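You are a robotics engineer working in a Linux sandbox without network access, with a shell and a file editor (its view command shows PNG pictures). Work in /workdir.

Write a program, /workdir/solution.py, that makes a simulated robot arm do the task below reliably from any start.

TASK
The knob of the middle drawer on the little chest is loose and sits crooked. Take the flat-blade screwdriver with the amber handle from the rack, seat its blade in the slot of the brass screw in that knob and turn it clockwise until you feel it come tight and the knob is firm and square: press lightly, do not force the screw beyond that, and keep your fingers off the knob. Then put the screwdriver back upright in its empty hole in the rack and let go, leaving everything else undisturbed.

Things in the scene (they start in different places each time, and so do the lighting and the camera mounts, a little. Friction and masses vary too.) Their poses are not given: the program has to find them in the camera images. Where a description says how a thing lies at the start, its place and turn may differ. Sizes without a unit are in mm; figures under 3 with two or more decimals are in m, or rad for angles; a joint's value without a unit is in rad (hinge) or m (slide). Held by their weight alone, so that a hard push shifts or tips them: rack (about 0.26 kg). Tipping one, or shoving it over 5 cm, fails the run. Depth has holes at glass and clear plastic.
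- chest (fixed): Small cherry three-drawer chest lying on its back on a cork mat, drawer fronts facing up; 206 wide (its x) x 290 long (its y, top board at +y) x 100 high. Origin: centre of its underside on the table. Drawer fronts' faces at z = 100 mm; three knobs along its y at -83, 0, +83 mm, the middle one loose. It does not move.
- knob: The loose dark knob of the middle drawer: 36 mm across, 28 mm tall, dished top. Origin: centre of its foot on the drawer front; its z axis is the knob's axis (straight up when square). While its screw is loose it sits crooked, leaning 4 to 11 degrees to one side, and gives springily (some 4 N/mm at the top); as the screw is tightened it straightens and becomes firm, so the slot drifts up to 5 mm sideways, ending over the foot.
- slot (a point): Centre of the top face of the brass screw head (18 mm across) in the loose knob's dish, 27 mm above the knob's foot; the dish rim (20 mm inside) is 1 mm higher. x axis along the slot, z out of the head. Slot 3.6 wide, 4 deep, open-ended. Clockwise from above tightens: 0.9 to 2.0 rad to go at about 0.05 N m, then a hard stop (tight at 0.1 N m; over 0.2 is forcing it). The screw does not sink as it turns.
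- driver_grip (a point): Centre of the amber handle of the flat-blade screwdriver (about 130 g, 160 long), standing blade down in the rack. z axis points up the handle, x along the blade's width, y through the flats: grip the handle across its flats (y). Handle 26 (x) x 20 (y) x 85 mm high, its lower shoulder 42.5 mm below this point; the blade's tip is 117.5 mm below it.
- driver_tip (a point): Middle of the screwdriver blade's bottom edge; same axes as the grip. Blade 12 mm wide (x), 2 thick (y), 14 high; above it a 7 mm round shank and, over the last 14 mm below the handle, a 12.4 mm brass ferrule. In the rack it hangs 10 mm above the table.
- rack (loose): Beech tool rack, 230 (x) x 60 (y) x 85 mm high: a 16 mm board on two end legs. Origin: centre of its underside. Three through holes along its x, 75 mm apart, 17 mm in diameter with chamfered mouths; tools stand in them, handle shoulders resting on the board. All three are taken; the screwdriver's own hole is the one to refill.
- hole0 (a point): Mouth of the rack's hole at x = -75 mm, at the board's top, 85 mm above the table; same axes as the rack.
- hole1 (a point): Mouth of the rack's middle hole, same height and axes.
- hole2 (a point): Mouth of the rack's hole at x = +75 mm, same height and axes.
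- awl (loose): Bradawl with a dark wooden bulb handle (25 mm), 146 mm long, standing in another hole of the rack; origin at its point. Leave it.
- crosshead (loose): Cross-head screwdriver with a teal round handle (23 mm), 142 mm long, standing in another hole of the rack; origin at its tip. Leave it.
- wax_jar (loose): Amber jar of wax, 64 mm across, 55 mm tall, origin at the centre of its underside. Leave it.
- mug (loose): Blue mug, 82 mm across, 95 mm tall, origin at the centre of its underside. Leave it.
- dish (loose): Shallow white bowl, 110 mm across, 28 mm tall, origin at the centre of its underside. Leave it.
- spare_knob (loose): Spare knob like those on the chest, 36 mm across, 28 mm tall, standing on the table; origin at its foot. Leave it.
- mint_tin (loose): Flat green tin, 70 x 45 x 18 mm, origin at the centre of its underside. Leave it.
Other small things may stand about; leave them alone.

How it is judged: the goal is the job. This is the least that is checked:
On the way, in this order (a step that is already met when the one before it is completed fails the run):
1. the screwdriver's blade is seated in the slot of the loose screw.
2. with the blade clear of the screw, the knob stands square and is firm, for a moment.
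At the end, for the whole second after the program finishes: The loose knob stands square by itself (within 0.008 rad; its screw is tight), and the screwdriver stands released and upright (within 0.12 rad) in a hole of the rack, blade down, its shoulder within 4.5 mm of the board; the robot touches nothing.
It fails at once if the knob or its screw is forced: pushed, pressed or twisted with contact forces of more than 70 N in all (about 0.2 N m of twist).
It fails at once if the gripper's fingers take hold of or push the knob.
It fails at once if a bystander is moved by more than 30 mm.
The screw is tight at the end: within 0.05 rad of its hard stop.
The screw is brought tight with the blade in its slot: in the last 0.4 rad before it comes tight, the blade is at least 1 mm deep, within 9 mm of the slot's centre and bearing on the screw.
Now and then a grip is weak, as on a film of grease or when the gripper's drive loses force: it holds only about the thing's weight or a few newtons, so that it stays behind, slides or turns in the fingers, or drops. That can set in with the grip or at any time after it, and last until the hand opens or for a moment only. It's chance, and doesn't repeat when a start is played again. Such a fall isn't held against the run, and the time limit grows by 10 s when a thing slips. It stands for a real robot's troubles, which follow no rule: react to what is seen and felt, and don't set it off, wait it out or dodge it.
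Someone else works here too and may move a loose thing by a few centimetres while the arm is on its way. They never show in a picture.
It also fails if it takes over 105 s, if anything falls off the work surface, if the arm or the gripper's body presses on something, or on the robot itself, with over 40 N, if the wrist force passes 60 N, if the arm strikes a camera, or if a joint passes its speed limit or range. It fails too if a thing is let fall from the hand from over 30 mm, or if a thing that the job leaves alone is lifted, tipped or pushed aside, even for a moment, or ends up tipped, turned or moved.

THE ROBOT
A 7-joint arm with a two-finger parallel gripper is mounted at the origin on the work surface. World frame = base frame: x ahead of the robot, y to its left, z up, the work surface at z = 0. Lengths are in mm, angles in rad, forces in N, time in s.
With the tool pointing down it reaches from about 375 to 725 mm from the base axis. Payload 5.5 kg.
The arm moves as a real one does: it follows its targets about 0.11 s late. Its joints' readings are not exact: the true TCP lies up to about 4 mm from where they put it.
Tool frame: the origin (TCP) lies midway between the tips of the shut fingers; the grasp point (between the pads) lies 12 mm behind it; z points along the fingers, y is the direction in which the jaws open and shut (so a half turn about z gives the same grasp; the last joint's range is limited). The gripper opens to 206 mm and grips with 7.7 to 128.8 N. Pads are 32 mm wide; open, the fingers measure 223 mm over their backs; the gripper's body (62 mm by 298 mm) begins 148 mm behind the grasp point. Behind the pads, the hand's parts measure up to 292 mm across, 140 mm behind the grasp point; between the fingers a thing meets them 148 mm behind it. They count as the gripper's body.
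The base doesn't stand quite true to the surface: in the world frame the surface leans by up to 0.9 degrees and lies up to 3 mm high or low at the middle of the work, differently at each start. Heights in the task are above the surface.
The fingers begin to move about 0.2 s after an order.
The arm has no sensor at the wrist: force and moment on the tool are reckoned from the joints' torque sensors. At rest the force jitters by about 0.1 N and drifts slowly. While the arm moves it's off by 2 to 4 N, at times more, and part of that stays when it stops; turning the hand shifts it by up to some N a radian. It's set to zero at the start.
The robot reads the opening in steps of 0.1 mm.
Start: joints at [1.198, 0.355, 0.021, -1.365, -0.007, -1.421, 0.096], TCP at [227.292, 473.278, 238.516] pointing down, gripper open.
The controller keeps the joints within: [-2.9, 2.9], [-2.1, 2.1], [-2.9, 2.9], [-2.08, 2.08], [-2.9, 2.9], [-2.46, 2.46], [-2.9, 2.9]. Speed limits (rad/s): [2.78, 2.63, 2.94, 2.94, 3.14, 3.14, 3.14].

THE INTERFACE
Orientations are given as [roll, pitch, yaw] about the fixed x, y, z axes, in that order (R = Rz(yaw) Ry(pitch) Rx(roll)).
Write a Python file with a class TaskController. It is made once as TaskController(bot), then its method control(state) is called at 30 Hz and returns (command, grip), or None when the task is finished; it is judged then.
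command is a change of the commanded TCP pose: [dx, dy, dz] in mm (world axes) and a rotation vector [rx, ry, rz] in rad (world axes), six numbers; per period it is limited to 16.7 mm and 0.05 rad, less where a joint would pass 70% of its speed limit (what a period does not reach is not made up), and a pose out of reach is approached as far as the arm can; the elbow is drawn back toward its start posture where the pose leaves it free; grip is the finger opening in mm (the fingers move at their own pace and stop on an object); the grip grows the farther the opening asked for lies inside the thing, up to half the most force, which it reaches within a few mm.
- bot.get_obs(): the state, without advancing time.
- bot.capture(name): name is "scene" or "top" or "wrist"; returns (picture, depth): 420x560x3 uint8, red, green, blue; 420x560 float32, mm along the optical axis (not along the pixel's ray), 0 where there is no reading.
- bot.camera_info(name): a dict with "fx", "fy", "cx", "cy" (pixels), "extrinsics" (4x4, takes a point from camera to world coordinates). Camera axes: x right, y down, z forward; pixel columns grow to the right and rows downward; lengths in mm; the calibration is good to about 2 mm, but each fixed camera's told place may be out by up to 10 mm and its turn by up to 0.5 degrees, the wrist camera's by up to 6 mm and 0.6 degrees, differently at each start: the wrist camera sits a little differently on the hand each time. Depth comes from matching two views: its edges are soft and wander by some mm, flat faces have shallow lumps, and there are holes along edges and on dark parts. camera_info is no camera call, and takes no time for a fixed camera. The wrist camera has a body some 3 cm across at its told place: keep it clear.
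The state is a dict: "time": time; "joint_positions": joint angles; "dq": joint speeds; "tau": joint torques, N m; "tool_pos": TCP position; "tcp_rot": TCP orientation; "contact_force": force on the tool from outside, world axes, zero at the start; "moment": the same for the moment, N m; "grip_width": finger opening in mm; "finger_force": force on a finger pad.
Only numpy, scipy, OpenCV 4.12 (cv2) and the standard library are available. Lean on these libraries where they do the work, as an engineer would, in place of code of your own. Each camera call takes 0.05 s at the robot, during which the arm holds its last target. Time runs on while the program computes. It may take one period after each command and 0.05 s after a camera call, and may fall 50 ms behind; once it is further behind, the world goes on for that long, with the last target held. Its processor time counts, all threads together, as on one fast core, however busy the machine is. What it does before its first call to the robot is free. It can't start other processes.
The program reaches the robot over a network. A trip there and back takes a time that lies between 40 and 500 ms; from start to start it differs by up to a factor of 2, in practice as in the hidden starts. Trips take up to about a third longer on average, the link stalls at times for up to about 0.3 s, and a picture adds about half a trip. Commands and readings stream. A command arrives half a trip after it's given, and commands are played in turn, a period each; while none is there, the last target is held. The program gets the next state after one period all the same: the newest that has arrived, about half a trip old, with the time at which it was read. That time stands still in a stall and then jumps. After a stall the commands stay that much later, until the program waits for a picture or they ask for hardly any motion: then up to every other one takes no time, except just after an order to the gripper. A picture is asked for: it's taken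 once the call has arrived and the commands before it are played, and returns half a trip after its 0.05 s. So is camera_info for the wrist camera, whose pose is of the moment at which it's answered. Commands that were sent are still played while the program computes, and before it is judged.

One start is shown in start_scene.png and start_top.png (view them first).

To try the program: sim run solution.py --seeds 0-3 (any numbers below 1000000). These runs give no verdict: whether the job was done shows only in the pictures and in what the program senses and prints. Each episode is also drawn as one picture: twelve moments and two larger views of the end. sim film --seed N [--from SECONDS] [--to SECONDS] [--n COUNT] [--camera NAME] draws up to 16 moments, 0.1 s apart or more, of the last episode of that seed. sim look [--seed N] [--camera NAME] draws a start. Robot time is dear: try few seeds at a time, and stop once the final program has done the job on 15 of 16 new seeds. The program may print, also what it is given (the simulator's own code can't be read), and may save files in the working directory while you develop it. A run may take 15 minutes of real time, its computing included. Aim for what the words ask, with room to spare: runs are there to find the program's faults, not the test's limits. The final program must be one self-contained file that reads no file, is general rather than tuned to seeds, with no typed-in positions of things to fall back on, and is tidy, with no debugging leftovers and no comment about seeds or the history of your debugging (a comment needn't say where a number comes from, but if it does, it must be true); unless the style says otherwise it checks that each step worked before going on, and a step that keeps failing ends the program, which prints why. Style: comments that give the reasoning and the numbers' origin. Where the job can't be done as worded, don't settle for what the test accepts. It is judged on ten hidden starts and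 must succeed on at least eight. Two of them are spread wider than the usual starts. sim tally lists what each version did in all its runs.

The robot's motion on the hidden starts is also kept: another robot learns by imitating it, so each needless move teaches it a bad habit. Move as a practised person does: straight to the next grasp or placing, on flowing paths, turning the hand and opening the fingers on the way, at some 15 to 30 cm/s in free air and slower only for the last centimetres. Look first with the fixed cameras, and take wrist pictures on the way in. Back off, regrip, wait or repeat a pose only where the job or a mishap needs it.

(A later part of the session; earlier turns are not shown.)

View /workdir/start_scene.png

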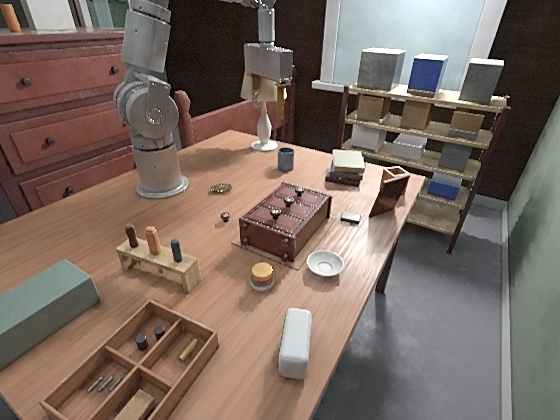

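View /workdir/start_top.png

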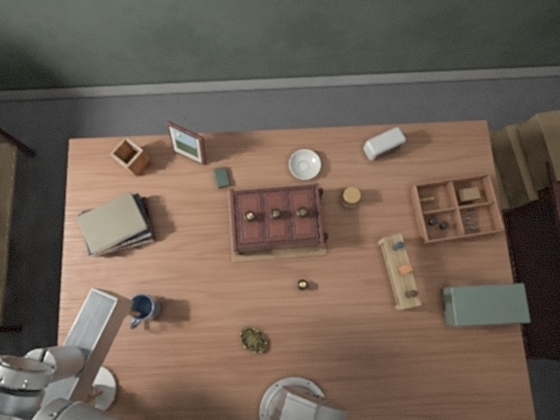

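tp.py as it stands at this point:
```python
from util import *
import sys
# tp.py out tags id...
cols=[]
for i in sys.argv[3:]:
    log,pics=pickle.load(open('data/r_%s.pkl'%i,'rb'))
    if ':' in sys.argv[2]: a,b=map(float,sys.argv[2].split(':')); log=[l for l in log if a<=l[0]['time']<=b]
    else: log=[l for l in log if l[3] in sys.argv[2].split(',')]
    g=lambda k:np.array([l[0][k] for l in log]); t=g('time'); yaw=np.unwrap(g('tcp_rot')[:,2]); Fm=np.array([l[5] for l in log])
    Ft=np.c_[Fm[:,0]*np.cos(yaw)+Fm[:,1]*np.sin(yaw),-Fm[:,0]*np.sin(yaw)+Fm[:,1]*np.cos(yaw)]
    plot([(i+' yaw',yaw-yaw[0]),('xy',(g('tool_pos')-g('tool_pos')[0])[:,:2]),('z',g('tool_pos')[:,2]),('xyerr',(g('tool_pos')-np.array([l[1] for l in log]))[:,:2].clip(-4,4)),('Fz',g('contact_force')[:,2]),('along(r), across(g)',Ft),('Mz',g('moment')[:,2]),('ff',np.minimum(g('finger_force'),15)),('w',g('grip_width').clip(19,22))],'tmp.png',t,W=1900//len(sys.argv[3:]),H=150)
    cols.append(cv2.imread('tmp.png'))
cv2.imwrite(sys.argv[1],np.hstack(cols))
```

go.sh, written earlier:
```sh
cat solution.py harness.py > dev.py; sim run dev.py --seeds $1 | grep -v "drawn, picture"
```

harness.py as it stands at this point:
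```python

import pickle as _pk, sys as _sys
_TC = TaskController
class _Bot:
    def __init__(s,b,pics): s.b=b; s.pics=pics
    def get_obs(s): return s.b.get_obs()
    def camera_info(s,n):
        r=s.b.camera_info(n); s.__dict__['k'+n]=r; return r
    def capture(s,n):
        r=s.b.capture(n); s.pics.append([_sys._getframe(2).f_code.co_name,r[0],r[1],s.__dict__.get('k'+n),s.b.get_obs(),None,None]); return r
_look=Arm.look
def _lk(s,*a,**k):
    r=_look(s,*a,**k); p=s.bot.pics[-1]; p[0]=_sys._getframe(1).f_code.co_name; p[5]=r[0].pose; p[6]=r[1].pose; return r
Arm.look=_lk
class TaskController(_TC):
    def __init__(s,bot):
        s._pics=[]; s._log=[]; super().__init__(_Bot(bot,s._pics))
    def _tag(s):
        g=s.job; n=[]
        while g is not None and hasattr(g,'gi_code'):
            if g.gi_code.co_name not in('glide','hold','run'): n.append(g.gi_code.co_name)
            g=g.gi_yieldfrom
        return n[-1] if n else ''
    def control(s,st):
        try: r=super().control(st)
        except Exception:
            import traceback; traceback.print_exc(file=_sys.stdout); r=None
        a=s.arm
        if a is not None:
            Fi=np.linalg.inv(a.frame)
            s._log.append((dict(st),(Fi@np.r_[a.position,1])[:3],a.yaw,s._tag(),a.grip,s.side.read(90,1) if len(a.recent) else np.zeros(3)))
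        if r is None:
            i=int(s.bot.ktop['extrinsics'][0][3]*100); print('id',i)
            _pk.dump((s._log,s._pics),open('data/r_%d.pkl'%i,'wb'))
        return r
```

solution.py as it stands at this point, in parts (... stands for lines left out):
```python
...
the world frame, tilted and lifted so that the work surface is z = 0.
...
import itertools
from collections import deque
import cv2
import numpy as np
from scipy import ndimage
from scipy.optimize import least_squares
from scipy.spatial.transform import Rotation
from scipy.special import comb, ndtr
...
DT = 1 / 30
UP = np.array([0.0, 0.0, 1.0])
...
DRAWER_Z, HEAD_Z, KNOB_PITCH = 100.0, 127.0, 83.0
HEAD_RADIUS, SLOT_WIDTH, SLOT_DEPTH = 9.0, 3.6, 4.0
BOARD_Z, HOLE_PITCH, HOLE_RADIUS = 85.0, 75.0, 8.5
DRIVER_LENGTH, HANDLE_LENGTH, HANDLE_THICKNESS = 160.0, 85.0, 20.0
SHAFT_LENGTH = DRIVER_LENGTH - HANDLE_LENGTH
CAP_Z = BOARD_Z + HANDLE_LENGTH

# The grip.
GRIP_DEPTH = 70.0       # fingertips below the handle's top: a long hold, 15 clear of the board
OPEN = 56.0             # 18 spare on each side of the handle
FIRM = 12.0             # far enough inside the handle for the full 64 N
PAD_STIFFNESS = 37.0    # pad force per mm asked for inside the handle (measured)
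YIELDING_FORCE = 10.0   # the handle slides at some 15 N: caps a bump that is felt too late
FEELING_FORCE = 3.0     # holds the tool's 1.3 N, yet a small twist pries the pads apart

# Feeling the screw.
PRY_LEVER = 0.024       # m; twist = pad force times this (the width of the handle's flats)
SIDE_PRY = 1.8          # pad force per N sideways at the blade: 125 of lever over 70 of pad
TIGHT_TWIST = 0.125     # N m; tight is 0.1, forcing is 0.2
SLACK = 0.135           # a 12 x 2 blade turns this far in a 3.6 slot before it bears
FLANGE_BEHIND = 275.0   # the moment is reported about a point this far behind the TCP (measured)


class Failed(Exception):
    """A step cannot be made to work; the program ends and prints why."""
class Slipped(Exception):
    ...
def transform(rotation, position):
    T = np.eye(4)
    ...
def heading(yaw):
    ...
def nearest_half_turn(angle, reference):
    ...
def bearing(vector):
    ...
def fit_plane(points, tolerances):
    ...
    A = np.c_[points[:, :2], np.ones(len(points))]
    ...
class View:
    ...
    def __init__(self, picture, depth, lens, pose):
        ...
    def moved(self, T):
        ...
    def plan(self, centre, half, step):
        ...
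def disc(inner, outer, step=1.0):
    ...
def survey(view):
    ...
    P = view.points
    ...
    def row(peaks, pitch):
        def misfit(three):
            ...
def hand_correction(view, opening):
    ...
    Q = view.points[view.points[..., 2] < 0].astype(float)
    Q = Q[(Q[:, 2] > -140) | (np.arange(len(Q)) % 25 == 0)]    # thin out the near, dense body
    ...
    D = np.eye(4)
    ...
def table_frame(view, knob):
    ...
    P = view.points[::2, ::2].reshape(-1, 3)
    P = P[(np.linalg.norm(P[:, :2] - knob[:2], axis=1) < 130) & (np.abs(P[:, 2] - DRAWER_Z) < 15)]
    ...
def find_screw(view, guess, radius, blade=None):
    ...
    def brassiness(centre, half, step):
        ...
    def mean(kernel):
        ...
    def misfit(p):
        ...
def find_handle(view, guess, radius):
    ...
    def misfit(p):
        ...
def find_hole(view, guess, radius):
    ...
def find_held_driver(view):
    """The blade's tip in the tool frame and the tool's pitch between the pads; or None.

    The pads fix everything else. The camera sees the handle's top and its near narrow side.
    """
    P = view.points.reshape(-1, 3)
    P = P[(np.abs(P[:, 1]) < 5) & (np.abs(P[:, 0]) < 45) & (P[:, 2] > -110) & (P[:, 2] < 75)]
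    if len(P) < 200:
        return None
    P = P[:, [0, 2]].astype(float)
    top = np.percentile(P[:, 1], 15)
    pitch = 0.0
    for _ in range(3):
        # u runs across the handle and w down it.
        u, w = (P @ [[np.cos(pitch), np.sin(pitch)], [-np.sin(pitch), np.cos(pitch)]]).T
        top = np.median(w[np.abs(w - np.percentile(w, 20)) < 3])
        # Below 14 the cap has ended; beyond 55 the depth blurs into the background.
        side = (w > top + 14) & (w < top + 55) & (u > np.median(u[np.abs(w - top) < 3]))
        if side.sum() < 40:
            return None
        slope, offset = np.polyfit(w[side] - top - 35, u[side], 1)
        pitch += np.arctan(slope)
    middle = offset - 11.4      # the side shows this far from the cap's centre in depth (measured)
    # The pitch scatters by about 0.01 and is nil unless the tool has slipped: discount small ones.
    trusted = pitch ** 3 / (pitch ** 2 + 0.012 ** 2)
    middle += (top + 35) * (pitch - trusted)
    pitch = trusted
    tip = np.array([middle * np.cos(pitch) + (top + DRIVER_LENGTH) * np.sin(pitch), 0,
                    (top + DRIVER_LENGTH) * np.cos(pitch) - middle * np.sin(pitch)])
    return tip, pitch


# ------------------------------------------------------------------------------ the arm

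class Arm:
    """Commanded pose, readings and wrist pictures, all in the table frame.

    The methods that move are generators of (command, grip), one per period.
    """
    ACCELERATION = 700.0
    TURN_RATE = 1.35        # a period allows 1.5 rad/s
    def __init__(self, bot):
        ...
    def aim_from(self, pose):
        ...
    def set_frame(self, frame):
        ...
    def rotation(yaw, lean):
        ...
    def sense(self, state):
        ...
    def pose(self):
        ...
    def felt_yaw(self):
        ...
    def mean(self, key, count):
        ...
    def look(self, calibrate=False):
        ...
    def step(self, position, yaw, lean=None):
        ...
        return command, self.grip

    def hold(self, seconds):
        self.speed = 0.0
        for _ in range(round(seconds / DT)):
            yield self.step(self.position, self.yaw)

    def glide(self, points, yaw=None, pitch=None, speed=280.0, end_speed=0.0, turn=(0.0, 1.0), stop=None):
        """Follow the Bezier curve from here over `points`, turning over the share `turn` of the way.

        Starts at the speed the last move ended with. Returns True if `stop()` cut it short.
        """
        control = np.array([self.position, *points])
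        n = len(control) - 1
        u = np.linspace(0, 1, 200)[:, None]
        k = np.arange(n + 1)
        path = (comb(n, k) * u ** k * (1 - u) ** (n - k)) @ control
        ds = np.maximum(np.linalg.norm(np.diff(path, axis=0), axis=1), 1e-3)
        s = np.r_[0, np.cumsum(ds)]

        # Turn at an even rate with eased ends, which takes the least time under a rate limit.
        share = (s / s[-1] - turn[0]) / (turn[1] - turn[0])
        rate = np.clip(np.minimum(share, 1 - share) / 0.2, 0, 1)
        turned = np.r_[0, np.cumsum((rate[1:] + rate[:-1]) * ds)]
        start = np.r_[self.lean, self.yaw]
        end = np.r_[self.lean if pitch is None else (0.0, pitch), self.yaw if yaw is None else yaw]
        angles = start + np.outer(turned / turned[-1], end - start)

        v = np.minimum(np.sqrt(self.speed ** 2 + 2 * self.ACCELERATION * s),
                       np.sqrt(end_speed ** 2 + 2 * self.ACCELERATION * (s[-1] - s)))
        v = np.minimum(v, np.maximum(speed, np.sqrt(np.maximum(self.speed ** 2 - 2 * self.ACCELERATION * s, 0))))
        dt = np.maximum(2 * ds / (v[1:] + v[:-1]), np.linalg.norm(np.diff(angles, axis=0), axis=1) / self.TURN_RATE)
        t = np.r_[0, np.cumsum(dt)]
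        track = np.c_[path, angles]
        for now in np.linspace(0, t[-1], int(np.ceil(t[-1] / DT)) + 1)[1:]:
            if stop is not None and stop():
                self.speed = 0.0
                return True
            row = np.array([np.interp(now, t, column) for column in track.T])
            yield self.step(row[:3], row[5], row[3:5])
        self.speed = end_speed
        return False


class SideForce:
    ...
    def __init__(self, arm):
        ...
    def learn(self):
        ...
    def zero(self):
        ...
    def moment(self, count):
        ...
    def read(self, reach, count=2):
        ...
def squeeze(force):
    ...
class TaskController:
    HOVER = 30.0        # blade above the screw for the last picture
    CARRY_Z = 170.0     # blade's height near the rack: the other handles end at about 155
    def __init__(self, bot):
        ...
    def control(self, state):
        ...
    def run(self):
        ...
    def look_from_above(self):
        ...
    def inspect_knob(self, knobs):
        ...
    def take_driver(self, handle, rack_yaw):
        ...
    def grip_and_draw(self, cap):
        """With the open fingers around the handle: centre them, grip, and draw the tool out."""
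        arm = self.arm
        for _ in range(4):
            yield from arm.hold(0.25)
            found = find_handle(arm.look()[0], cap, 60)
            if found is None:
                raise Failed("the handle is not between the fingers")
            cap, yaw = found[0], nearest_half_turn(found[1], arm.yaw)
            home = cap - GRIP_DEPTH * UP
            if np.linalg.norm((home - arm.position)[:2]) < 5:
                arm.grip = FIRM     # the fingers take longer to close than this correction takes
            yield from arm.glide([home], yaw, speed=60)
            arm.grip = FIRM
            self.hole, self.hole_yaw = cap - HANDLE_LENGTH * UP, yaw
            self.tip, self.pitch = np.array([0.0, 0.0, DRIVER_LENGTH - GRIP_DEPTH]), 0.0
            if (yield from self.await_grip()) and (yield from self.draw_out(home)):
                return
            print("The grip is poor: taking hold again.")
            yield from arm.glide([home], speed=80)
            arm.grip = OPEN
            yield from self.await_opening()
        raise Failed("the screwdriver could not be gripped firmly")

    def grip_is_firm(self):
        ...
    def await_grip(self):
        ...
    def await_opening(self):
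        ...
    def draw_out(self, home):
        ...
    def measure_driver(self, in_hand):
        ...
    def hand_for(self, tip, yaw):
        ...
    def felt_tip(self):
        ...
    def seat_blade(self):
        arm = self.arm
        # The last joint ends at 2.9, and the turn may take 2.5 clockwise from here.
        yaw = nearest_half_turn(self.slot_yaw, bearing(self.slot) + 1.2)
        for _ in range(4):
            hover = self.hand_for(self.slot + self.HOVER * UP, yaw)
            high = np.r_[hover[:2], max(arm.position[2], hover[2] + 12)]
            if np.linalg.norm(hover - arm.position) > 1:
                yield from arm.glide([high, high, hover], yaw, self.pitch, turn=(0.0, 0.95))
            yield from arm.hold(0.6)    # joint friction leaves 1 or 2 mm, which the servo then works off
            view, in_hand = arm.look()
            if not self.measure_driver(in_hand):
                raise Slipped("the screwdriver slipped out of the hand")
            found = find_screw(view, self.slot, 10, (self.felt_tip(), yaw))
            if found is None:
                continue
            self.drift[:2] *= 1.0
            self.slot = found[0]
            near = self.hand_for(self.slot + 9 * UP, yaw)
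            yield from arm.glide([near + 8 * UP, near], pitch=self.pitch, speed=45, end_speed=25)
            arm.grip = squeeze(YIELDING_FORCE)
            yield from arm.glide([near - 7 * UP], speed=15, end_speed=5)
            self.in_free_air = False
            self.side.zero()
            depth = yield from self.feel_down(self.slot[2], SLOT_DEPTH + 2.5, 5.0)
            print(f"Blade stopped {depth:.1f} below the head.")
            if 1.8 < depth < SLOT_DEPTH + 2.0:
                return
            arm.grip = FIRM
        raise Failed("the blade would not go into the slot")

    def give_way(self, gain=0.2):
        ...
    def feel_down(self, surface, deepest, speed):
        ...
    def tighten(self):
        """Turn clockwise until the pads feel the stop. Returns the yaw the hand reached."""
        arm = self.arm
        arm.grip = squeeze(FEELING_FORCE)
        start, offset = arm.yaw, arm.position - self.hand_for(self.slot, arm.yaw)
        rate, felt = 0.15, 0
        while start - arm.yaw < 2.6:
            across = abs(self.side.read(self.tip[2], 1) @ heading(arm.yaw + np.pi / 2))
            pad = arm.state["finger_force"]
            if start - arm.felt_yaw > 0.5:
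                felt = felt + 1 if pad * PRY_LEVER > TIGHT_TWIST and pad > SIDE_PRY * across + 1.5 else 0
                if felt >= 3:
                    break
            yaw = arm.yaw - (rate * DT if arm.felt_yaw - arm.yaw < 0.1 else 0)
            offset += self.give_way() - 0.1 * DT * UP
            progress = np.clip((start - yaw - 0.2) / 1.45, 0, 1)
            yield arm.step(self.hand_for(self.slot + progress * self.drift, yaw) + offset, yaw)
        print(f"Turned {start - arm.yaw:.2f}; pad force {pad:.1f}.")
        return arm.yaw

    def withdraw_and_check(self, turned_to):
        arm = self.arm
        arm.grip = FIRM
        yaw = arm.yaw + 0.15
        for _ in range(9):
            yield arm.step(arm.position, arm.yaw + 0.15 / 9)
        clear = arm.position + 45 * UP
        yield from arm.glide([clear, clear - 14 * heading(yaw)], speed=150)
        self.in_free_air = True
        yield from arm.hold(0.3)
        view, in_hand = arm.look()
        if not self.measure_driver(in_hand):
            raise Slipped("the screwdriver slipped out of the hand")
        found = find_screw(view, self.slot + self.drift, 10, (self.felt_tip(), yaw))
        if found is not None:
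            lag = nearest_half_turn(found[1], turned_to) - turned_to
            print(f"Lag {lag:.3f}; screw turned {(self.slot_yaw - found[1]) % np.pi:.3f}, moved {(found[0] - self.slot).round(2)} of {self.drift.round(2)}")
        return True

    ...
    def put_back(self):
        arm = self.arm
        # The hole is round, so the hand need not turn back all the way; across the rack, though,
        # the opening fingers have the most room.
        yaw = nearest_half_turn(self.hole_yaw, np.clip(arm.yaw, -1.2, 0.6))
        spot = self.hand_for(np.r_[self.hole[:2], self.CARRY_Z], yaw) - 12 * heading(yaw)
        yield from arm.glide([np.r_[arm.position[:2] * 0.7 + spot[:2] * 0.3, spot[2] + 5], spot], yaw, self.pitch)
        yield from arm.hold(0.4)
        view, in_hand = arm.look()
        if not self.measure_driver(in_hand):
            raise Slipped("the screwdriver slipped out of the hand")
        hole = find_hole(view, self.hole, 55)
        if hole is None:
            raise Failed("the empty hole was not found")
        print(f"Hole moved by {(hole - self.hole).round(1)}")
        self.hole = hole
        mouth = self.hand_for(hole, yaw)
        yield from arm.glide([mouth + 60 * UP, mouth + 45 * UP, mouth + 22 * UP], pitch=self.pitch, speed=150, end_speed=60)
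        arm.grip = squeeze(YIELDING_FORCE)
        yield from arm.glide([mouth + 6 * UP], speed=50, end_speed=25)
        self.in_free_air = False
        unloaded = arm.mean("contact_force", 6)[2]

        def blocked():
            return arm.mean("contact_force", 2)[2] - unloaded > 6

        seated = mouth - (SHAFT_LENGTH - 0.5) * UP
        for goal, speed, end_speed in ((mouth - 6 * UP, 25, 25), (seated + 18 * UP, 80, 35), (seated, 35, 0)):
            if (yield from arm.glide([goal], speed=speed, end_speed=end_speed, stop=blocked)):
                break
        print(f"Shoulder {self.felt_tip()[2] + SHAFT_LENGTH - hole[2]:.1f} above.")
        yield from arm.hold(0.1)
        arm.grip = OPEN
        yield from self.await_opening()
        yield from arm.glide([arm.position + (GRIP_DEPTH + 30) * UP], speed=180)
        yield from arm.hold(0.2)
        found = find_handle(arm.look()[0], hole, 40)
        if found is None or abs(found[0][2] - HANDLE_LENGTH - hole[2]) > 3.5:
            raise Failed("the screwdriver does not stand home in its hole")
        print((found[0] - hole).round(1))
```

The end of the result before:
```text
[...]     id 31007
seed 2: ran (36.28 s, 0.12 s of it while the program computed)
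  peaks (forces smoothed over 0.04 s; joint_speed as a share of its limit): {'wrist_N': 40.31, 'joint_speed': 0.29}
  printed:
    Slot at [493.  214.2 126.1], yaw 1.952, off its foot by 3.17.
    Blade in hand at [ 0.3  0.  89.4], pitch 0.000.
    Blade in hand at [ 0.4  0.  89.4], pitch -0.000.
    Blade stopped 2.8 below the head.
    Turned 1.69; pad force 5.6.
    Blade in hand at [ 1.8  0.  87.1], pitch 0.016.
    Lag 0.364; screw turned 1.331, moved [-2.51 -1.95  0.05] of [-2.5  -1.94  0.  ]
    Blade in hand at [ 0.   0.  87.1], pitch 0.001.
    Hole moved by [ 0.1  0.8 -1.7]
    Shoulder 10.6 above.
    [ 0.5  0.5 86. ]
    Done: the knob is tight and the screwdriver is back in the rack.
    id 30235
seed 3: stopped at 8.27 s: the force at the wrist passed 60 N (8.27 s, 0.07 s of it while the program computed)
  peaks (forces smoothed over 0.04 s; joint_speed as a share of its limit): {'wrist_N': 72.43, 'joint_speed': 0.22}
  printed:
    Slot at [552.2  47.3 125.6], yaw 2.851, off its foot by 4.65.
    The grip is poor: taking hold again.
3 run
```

```bash
cd /workdir; python3 tp.py w0.png feel_down,tighten,withdraw_and_check 31007 30235; python3 tp.py w1.png put_back,await_opening 31007 30235; sim film --seed 3 --from 5 --to 8.3 --n 12 --camera wrist; ls -t pics | head -1
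```

View /workdir/w0.png

View /workdir/w1.png

View /workdir/pics/part_2_3.png

```text
picture: /workdir/pics/part_2_3.png
part_2_3.png
```

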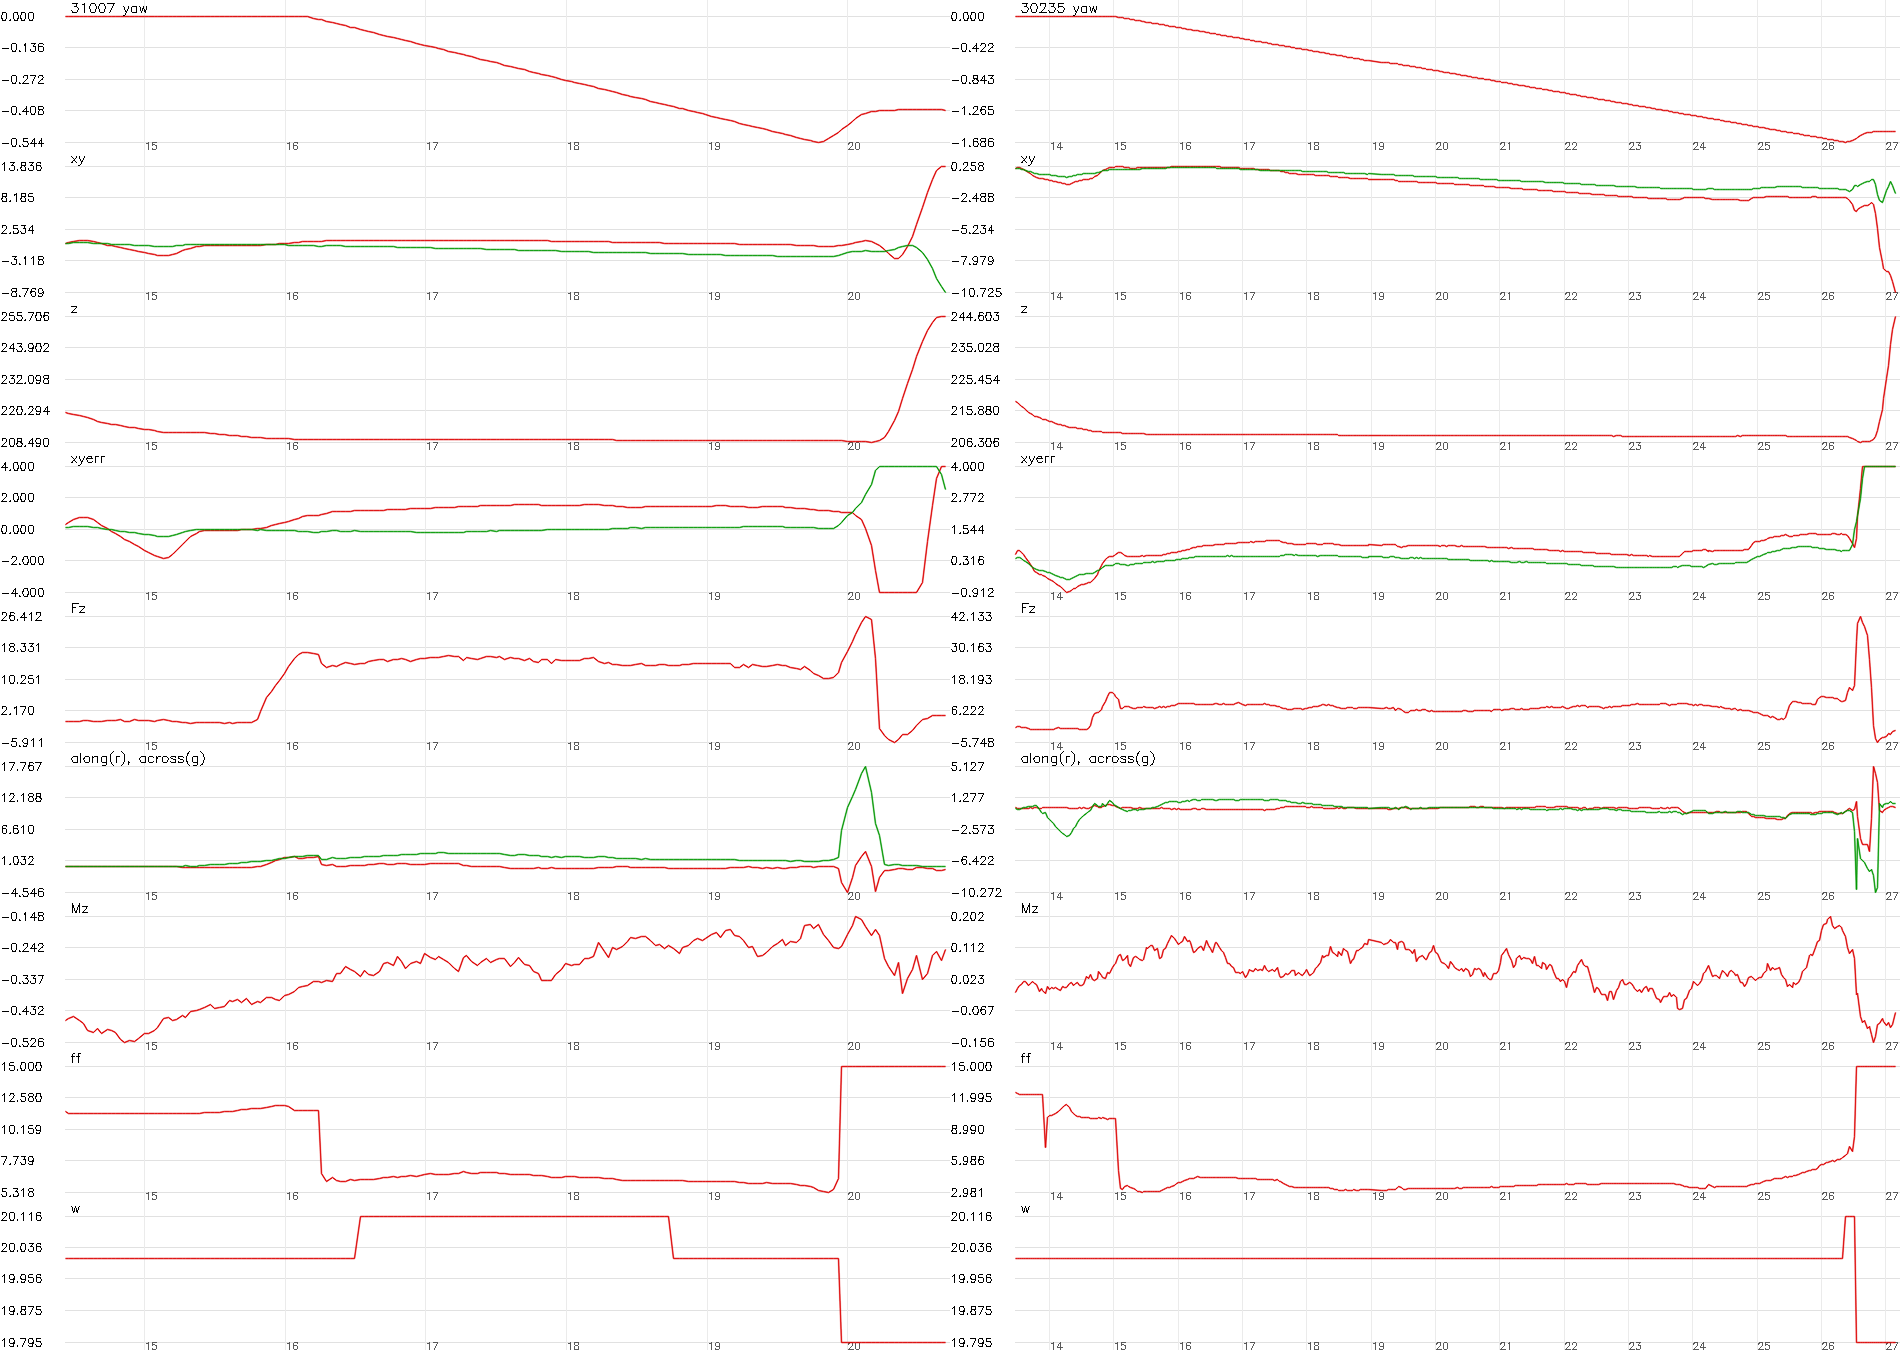

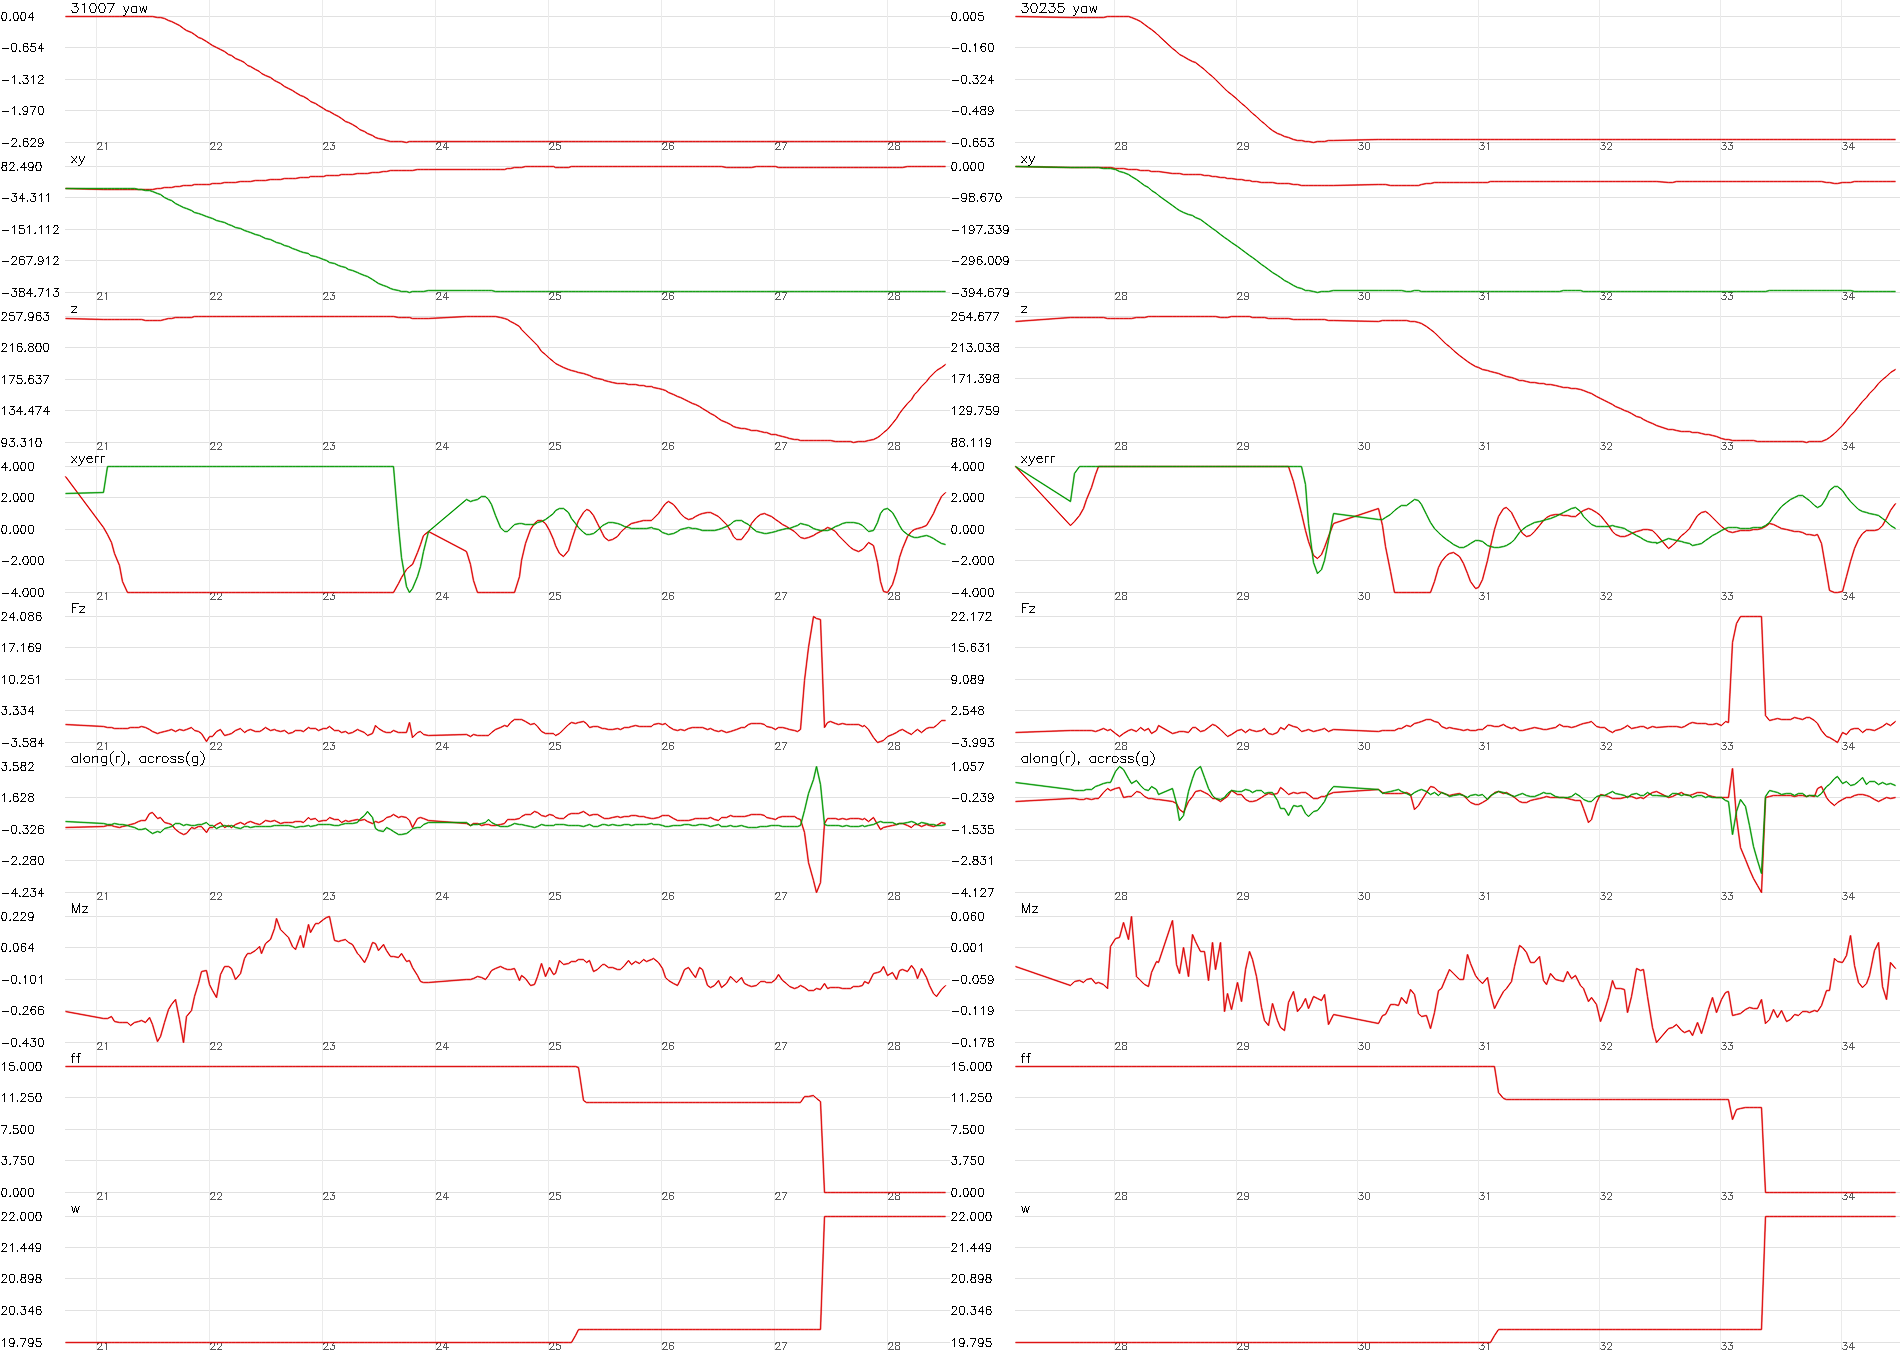

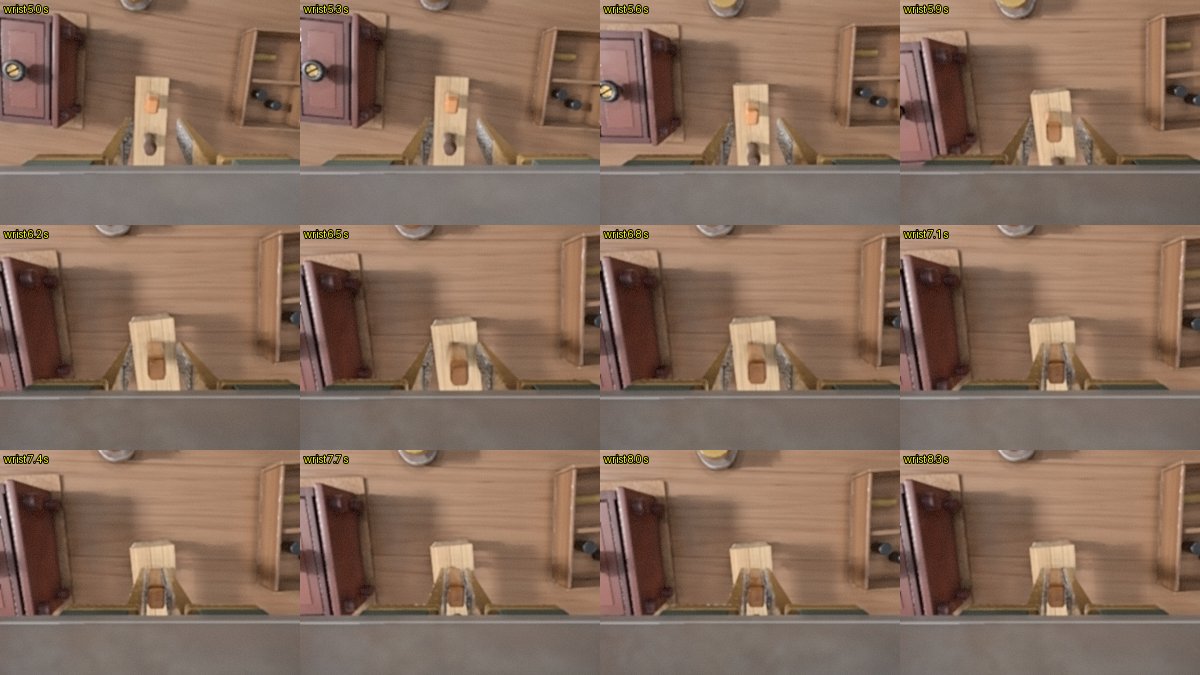

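```bash
cd /workdir; python3 - <<'E'
s=open('solution.py').read()
def rep(a,b):
    global s
    assert s.count(a)==1,a
    s=s.replace(a,b)
rep("GRIP_DEPTH = 70.0 ","GRIP_DEPTH = 68.0 ")
rep("OPEN = 56.0 ","OPEN = 48.0 ")
rep("YIELDING_FORCE = 10.0 ","YIELDING_FORCE = 7.0 ")
rep("PRY_LEVER = 0.024","PRY_LEVER = 0.032")
rep("TIGHT_TWIST = 0.125","TIGHT_TWIST = 0.125")
rep('''            yield from arm.glide([home], speed=80)
''','''            arm.grip = squeeze(YIELDING_FORCE)
            yield from arm.hold(0.2)
            yield from arm.glide([home + UP], speed=60)
''')
rep('''            yield from arm.glide([near + 8 * UP, near], pitch=self.pitch, speed=45, end_speed=25)
            arm.grip = squeeze(YIELDING_FORCE)
            yield from arm.glide([near - 7 * UP], speed=15, end_speed=5)
''','''            yield from arm.glide([near + 8 * UP, near], pitch=self.pitch, speed=30, end_speed=15, acceleration=60)
            arm.grip = squeeze(YIELDING_FORCE)
            yield from arm.glide([near - 7 * UP], speed=15, end_speed=5, acceleration=15)
''')
rep("turn=(0.0, 1.0), stop=None):","turn=(0.0, 1.0),\n              stop=None, acceleration=700.0):")
rep("    ACCELERATION = 700.0\n","")
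s=s.replace("self.ACCELERATION","acceleration")
rep('''        arm.grip = squeeze(FEELING_FORCE)
''','')
rep('''            if start - arm.felt_yaw > 0.5:''','''            arm.grip = np.interp(start - arm.yaw, [0, 0.25, 0.6], [squeeze(FEELING_FORCE), squeeze(FEELING_FORCE), HANDLE_THICKNESS + 0.8])
            if start - arm.felt_yaw > 0.8:''')
rep("pad > SIDE_PRY * across + 1.5","pad > SIDE_PRY * across + 1.0")
rep('''        yaw = arm.yaw + 0.15
        for _ in range(9):
            yield arm.step(arm.position, arm.yaw + 0.15 / 9)
        clear = arm.position + 45 * UP
''','''        for k in range(16):
            yield arm.step(arm.position + (k >= 6) * 25 * DT * UP, arm.yaw + 0.12 * DT)
        arm.speed, yaw = 25.0, arm.yaw
        clear = arm.position + 37 * UP
''')
rep("yaw = nearest_half_turn(self.hole_yaw, np.clip(arm.yaw, -1.2, 0.6))","yaw = np.clip(arm.yaw, bearing(self.hole) - 2.5, bearing(self.hole) + 2.5)")
rep("SHAFT_LENGTH - 0.5","SHAFT_LENGTH - 1.5")
open('solution.py','w').write(s)
h=open('harness.py').read()
h=h.replace("        if r is None:\n","        if r is None or (np.linalg.norm(st['contact_force'])>35 and len(s._log)%5==0):\n")
open('harness.py','w').write(h)
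E
sh go.sh 1-4
```

```text
seed 1: ran (40.03 s, 0.11 s of it while the program computed)
  peaks (forces smoothed over 0.04 s; joint_speed as a share of its limit): {'wrist_N': 22.65, 'joint_speed': 0.35}
  printed:
    Slot at [467.2  67.2 125.6], yaw 2.843, off its foot by 3.99.
    Blade in hand at [-0.4  0.  90.2], pitch 0.001.
    Blade in hand at [-0.6  0.  90.2], pitch -0.001.
    Blade stopped 3.7 below the head.
    Turned 1.99; pad force 4.2.
    Blade in hand at [ 0.2  0.  87.2], pitch -0.000.
    Lag 0.347; screw turned 1.648, moved [-1.81 -4.15 -0.35] of [-1.62 -3.65  0.  ]
    Blade in hand at [-2.3  0.  87.2], pitch -0.019.
    Hole moved by [0.8 3.  1.3]
    Shoulder 10.5 above.
    [-0.5 -1.5 85.6]
    Done: the knob is tight and the screwdriver is back in the rack.
    id 31007
seed 2: ran (37.45 s, 0.12 s of it while the program computed)
  peaks (forces smoothed over 0.04 s; joint_speed as a share of its limit): {'wrist_N': 22.89, 'joint_speed': 0.29}
  printed:
    Slot at [493.  213.9 126. ], yaw 1.952, off its foot by 3.17.
    Blade in hand at [-2.2  0.  92.8], pitch -0.005.
    Blade in hand at [-1.4  0.  93. ], pitch -0.001.
    Blade stopped 3.5 below the head.
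    Turned 1.73; pad force 4.1.
    Blade in hand at [-1.4  0.  90.4], pitch 0.001.
    Lag 0.385; screw turned 1.345, moved [-2.28 -1.48 -0.28] of [-2.49 -1.96  0.  ]
    Blade in hand at [-1.   0.  90.4], pitch 0.005.
    Hole moved by [-2.9  3.5 -1.8]
    Shoulder 12.3 above.
    [-0.2  0.9 86. ]
    Done: the knob is tight and the screwdriver is back in the rack.
    id 30235
seed 3: ran (40.43 s, 0.14 s of it while the program computed)
  peaks (forces smoothed over 0.04 s; joint_speed as a share of its limit): {'wrist_N': 15.72, 'joint_speed': 0.35}
  printed:
    Slot at [552.4  47.6 125.6], yaw 2.848, off its foot by 4.66.
    Blade in hand at [-1.9  0.  91.2], pitch -0.008.
    Blade in hand at [-0.9  0.  91.2], pitch 0.000.
    Blade stopped 4.5 below the head.
    Turned 2.26; pad force 4.3.
    Blade in hand at [-3.1  0.  87.9], pitch -0.021.
    Lag 0.366; screw turned 1.899, moved [-3.95 -3.91 -0.32] of [-2.76 -3.75  0.  ]
    Blade in hand at [-3.5  0.  87.9], pitch -0.025.
    Hole moved by [0.6 1.5 0.9]
    Shoulder 8.3 above.
    [-0.2  0.9 84.9]
    Done: the knob is tight and the screwdriver is back in the rack.
    id 29646
seed 4: ran (36.1 s, 0.12 s of it while the program computed)
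  peaks (forces smoothed over 0.04 s; joint_speed as a share of its limit): {'wrist_N': 14.33, 'joint_speed': 0.29}
  printed:
    Slot at [583.8 200.  125.8], yaw 1.925, off its foot by 3.05.
    Blade in hand at [-1.6  0.  91.7], pitch -0.002.
    Blade in hand at [-1.6  0.  91.7], pitch -0.002.
    Blade stopped 4.6 below the head.
    Turned 1.69; pad force 4.2.
    Blade in hand at [-1.2  0.  88.9], pitch 0.003.
    Lag 0.374; screw turned 1.321, moved [-2.93 -2.96 -0.25] of [-2.28 -2.02  0.  ]
    Blade in hand at [-1.5  0.  88.8], pitch 0.001.
    Hole moved by [-0.8  0.2  1.4]
    Shoulder 7.6 above.
    [-0.2  0.3 84.6]
    Done: the knob is tight and the screwdriver is back in the rack.
    id 30654
4 run
```

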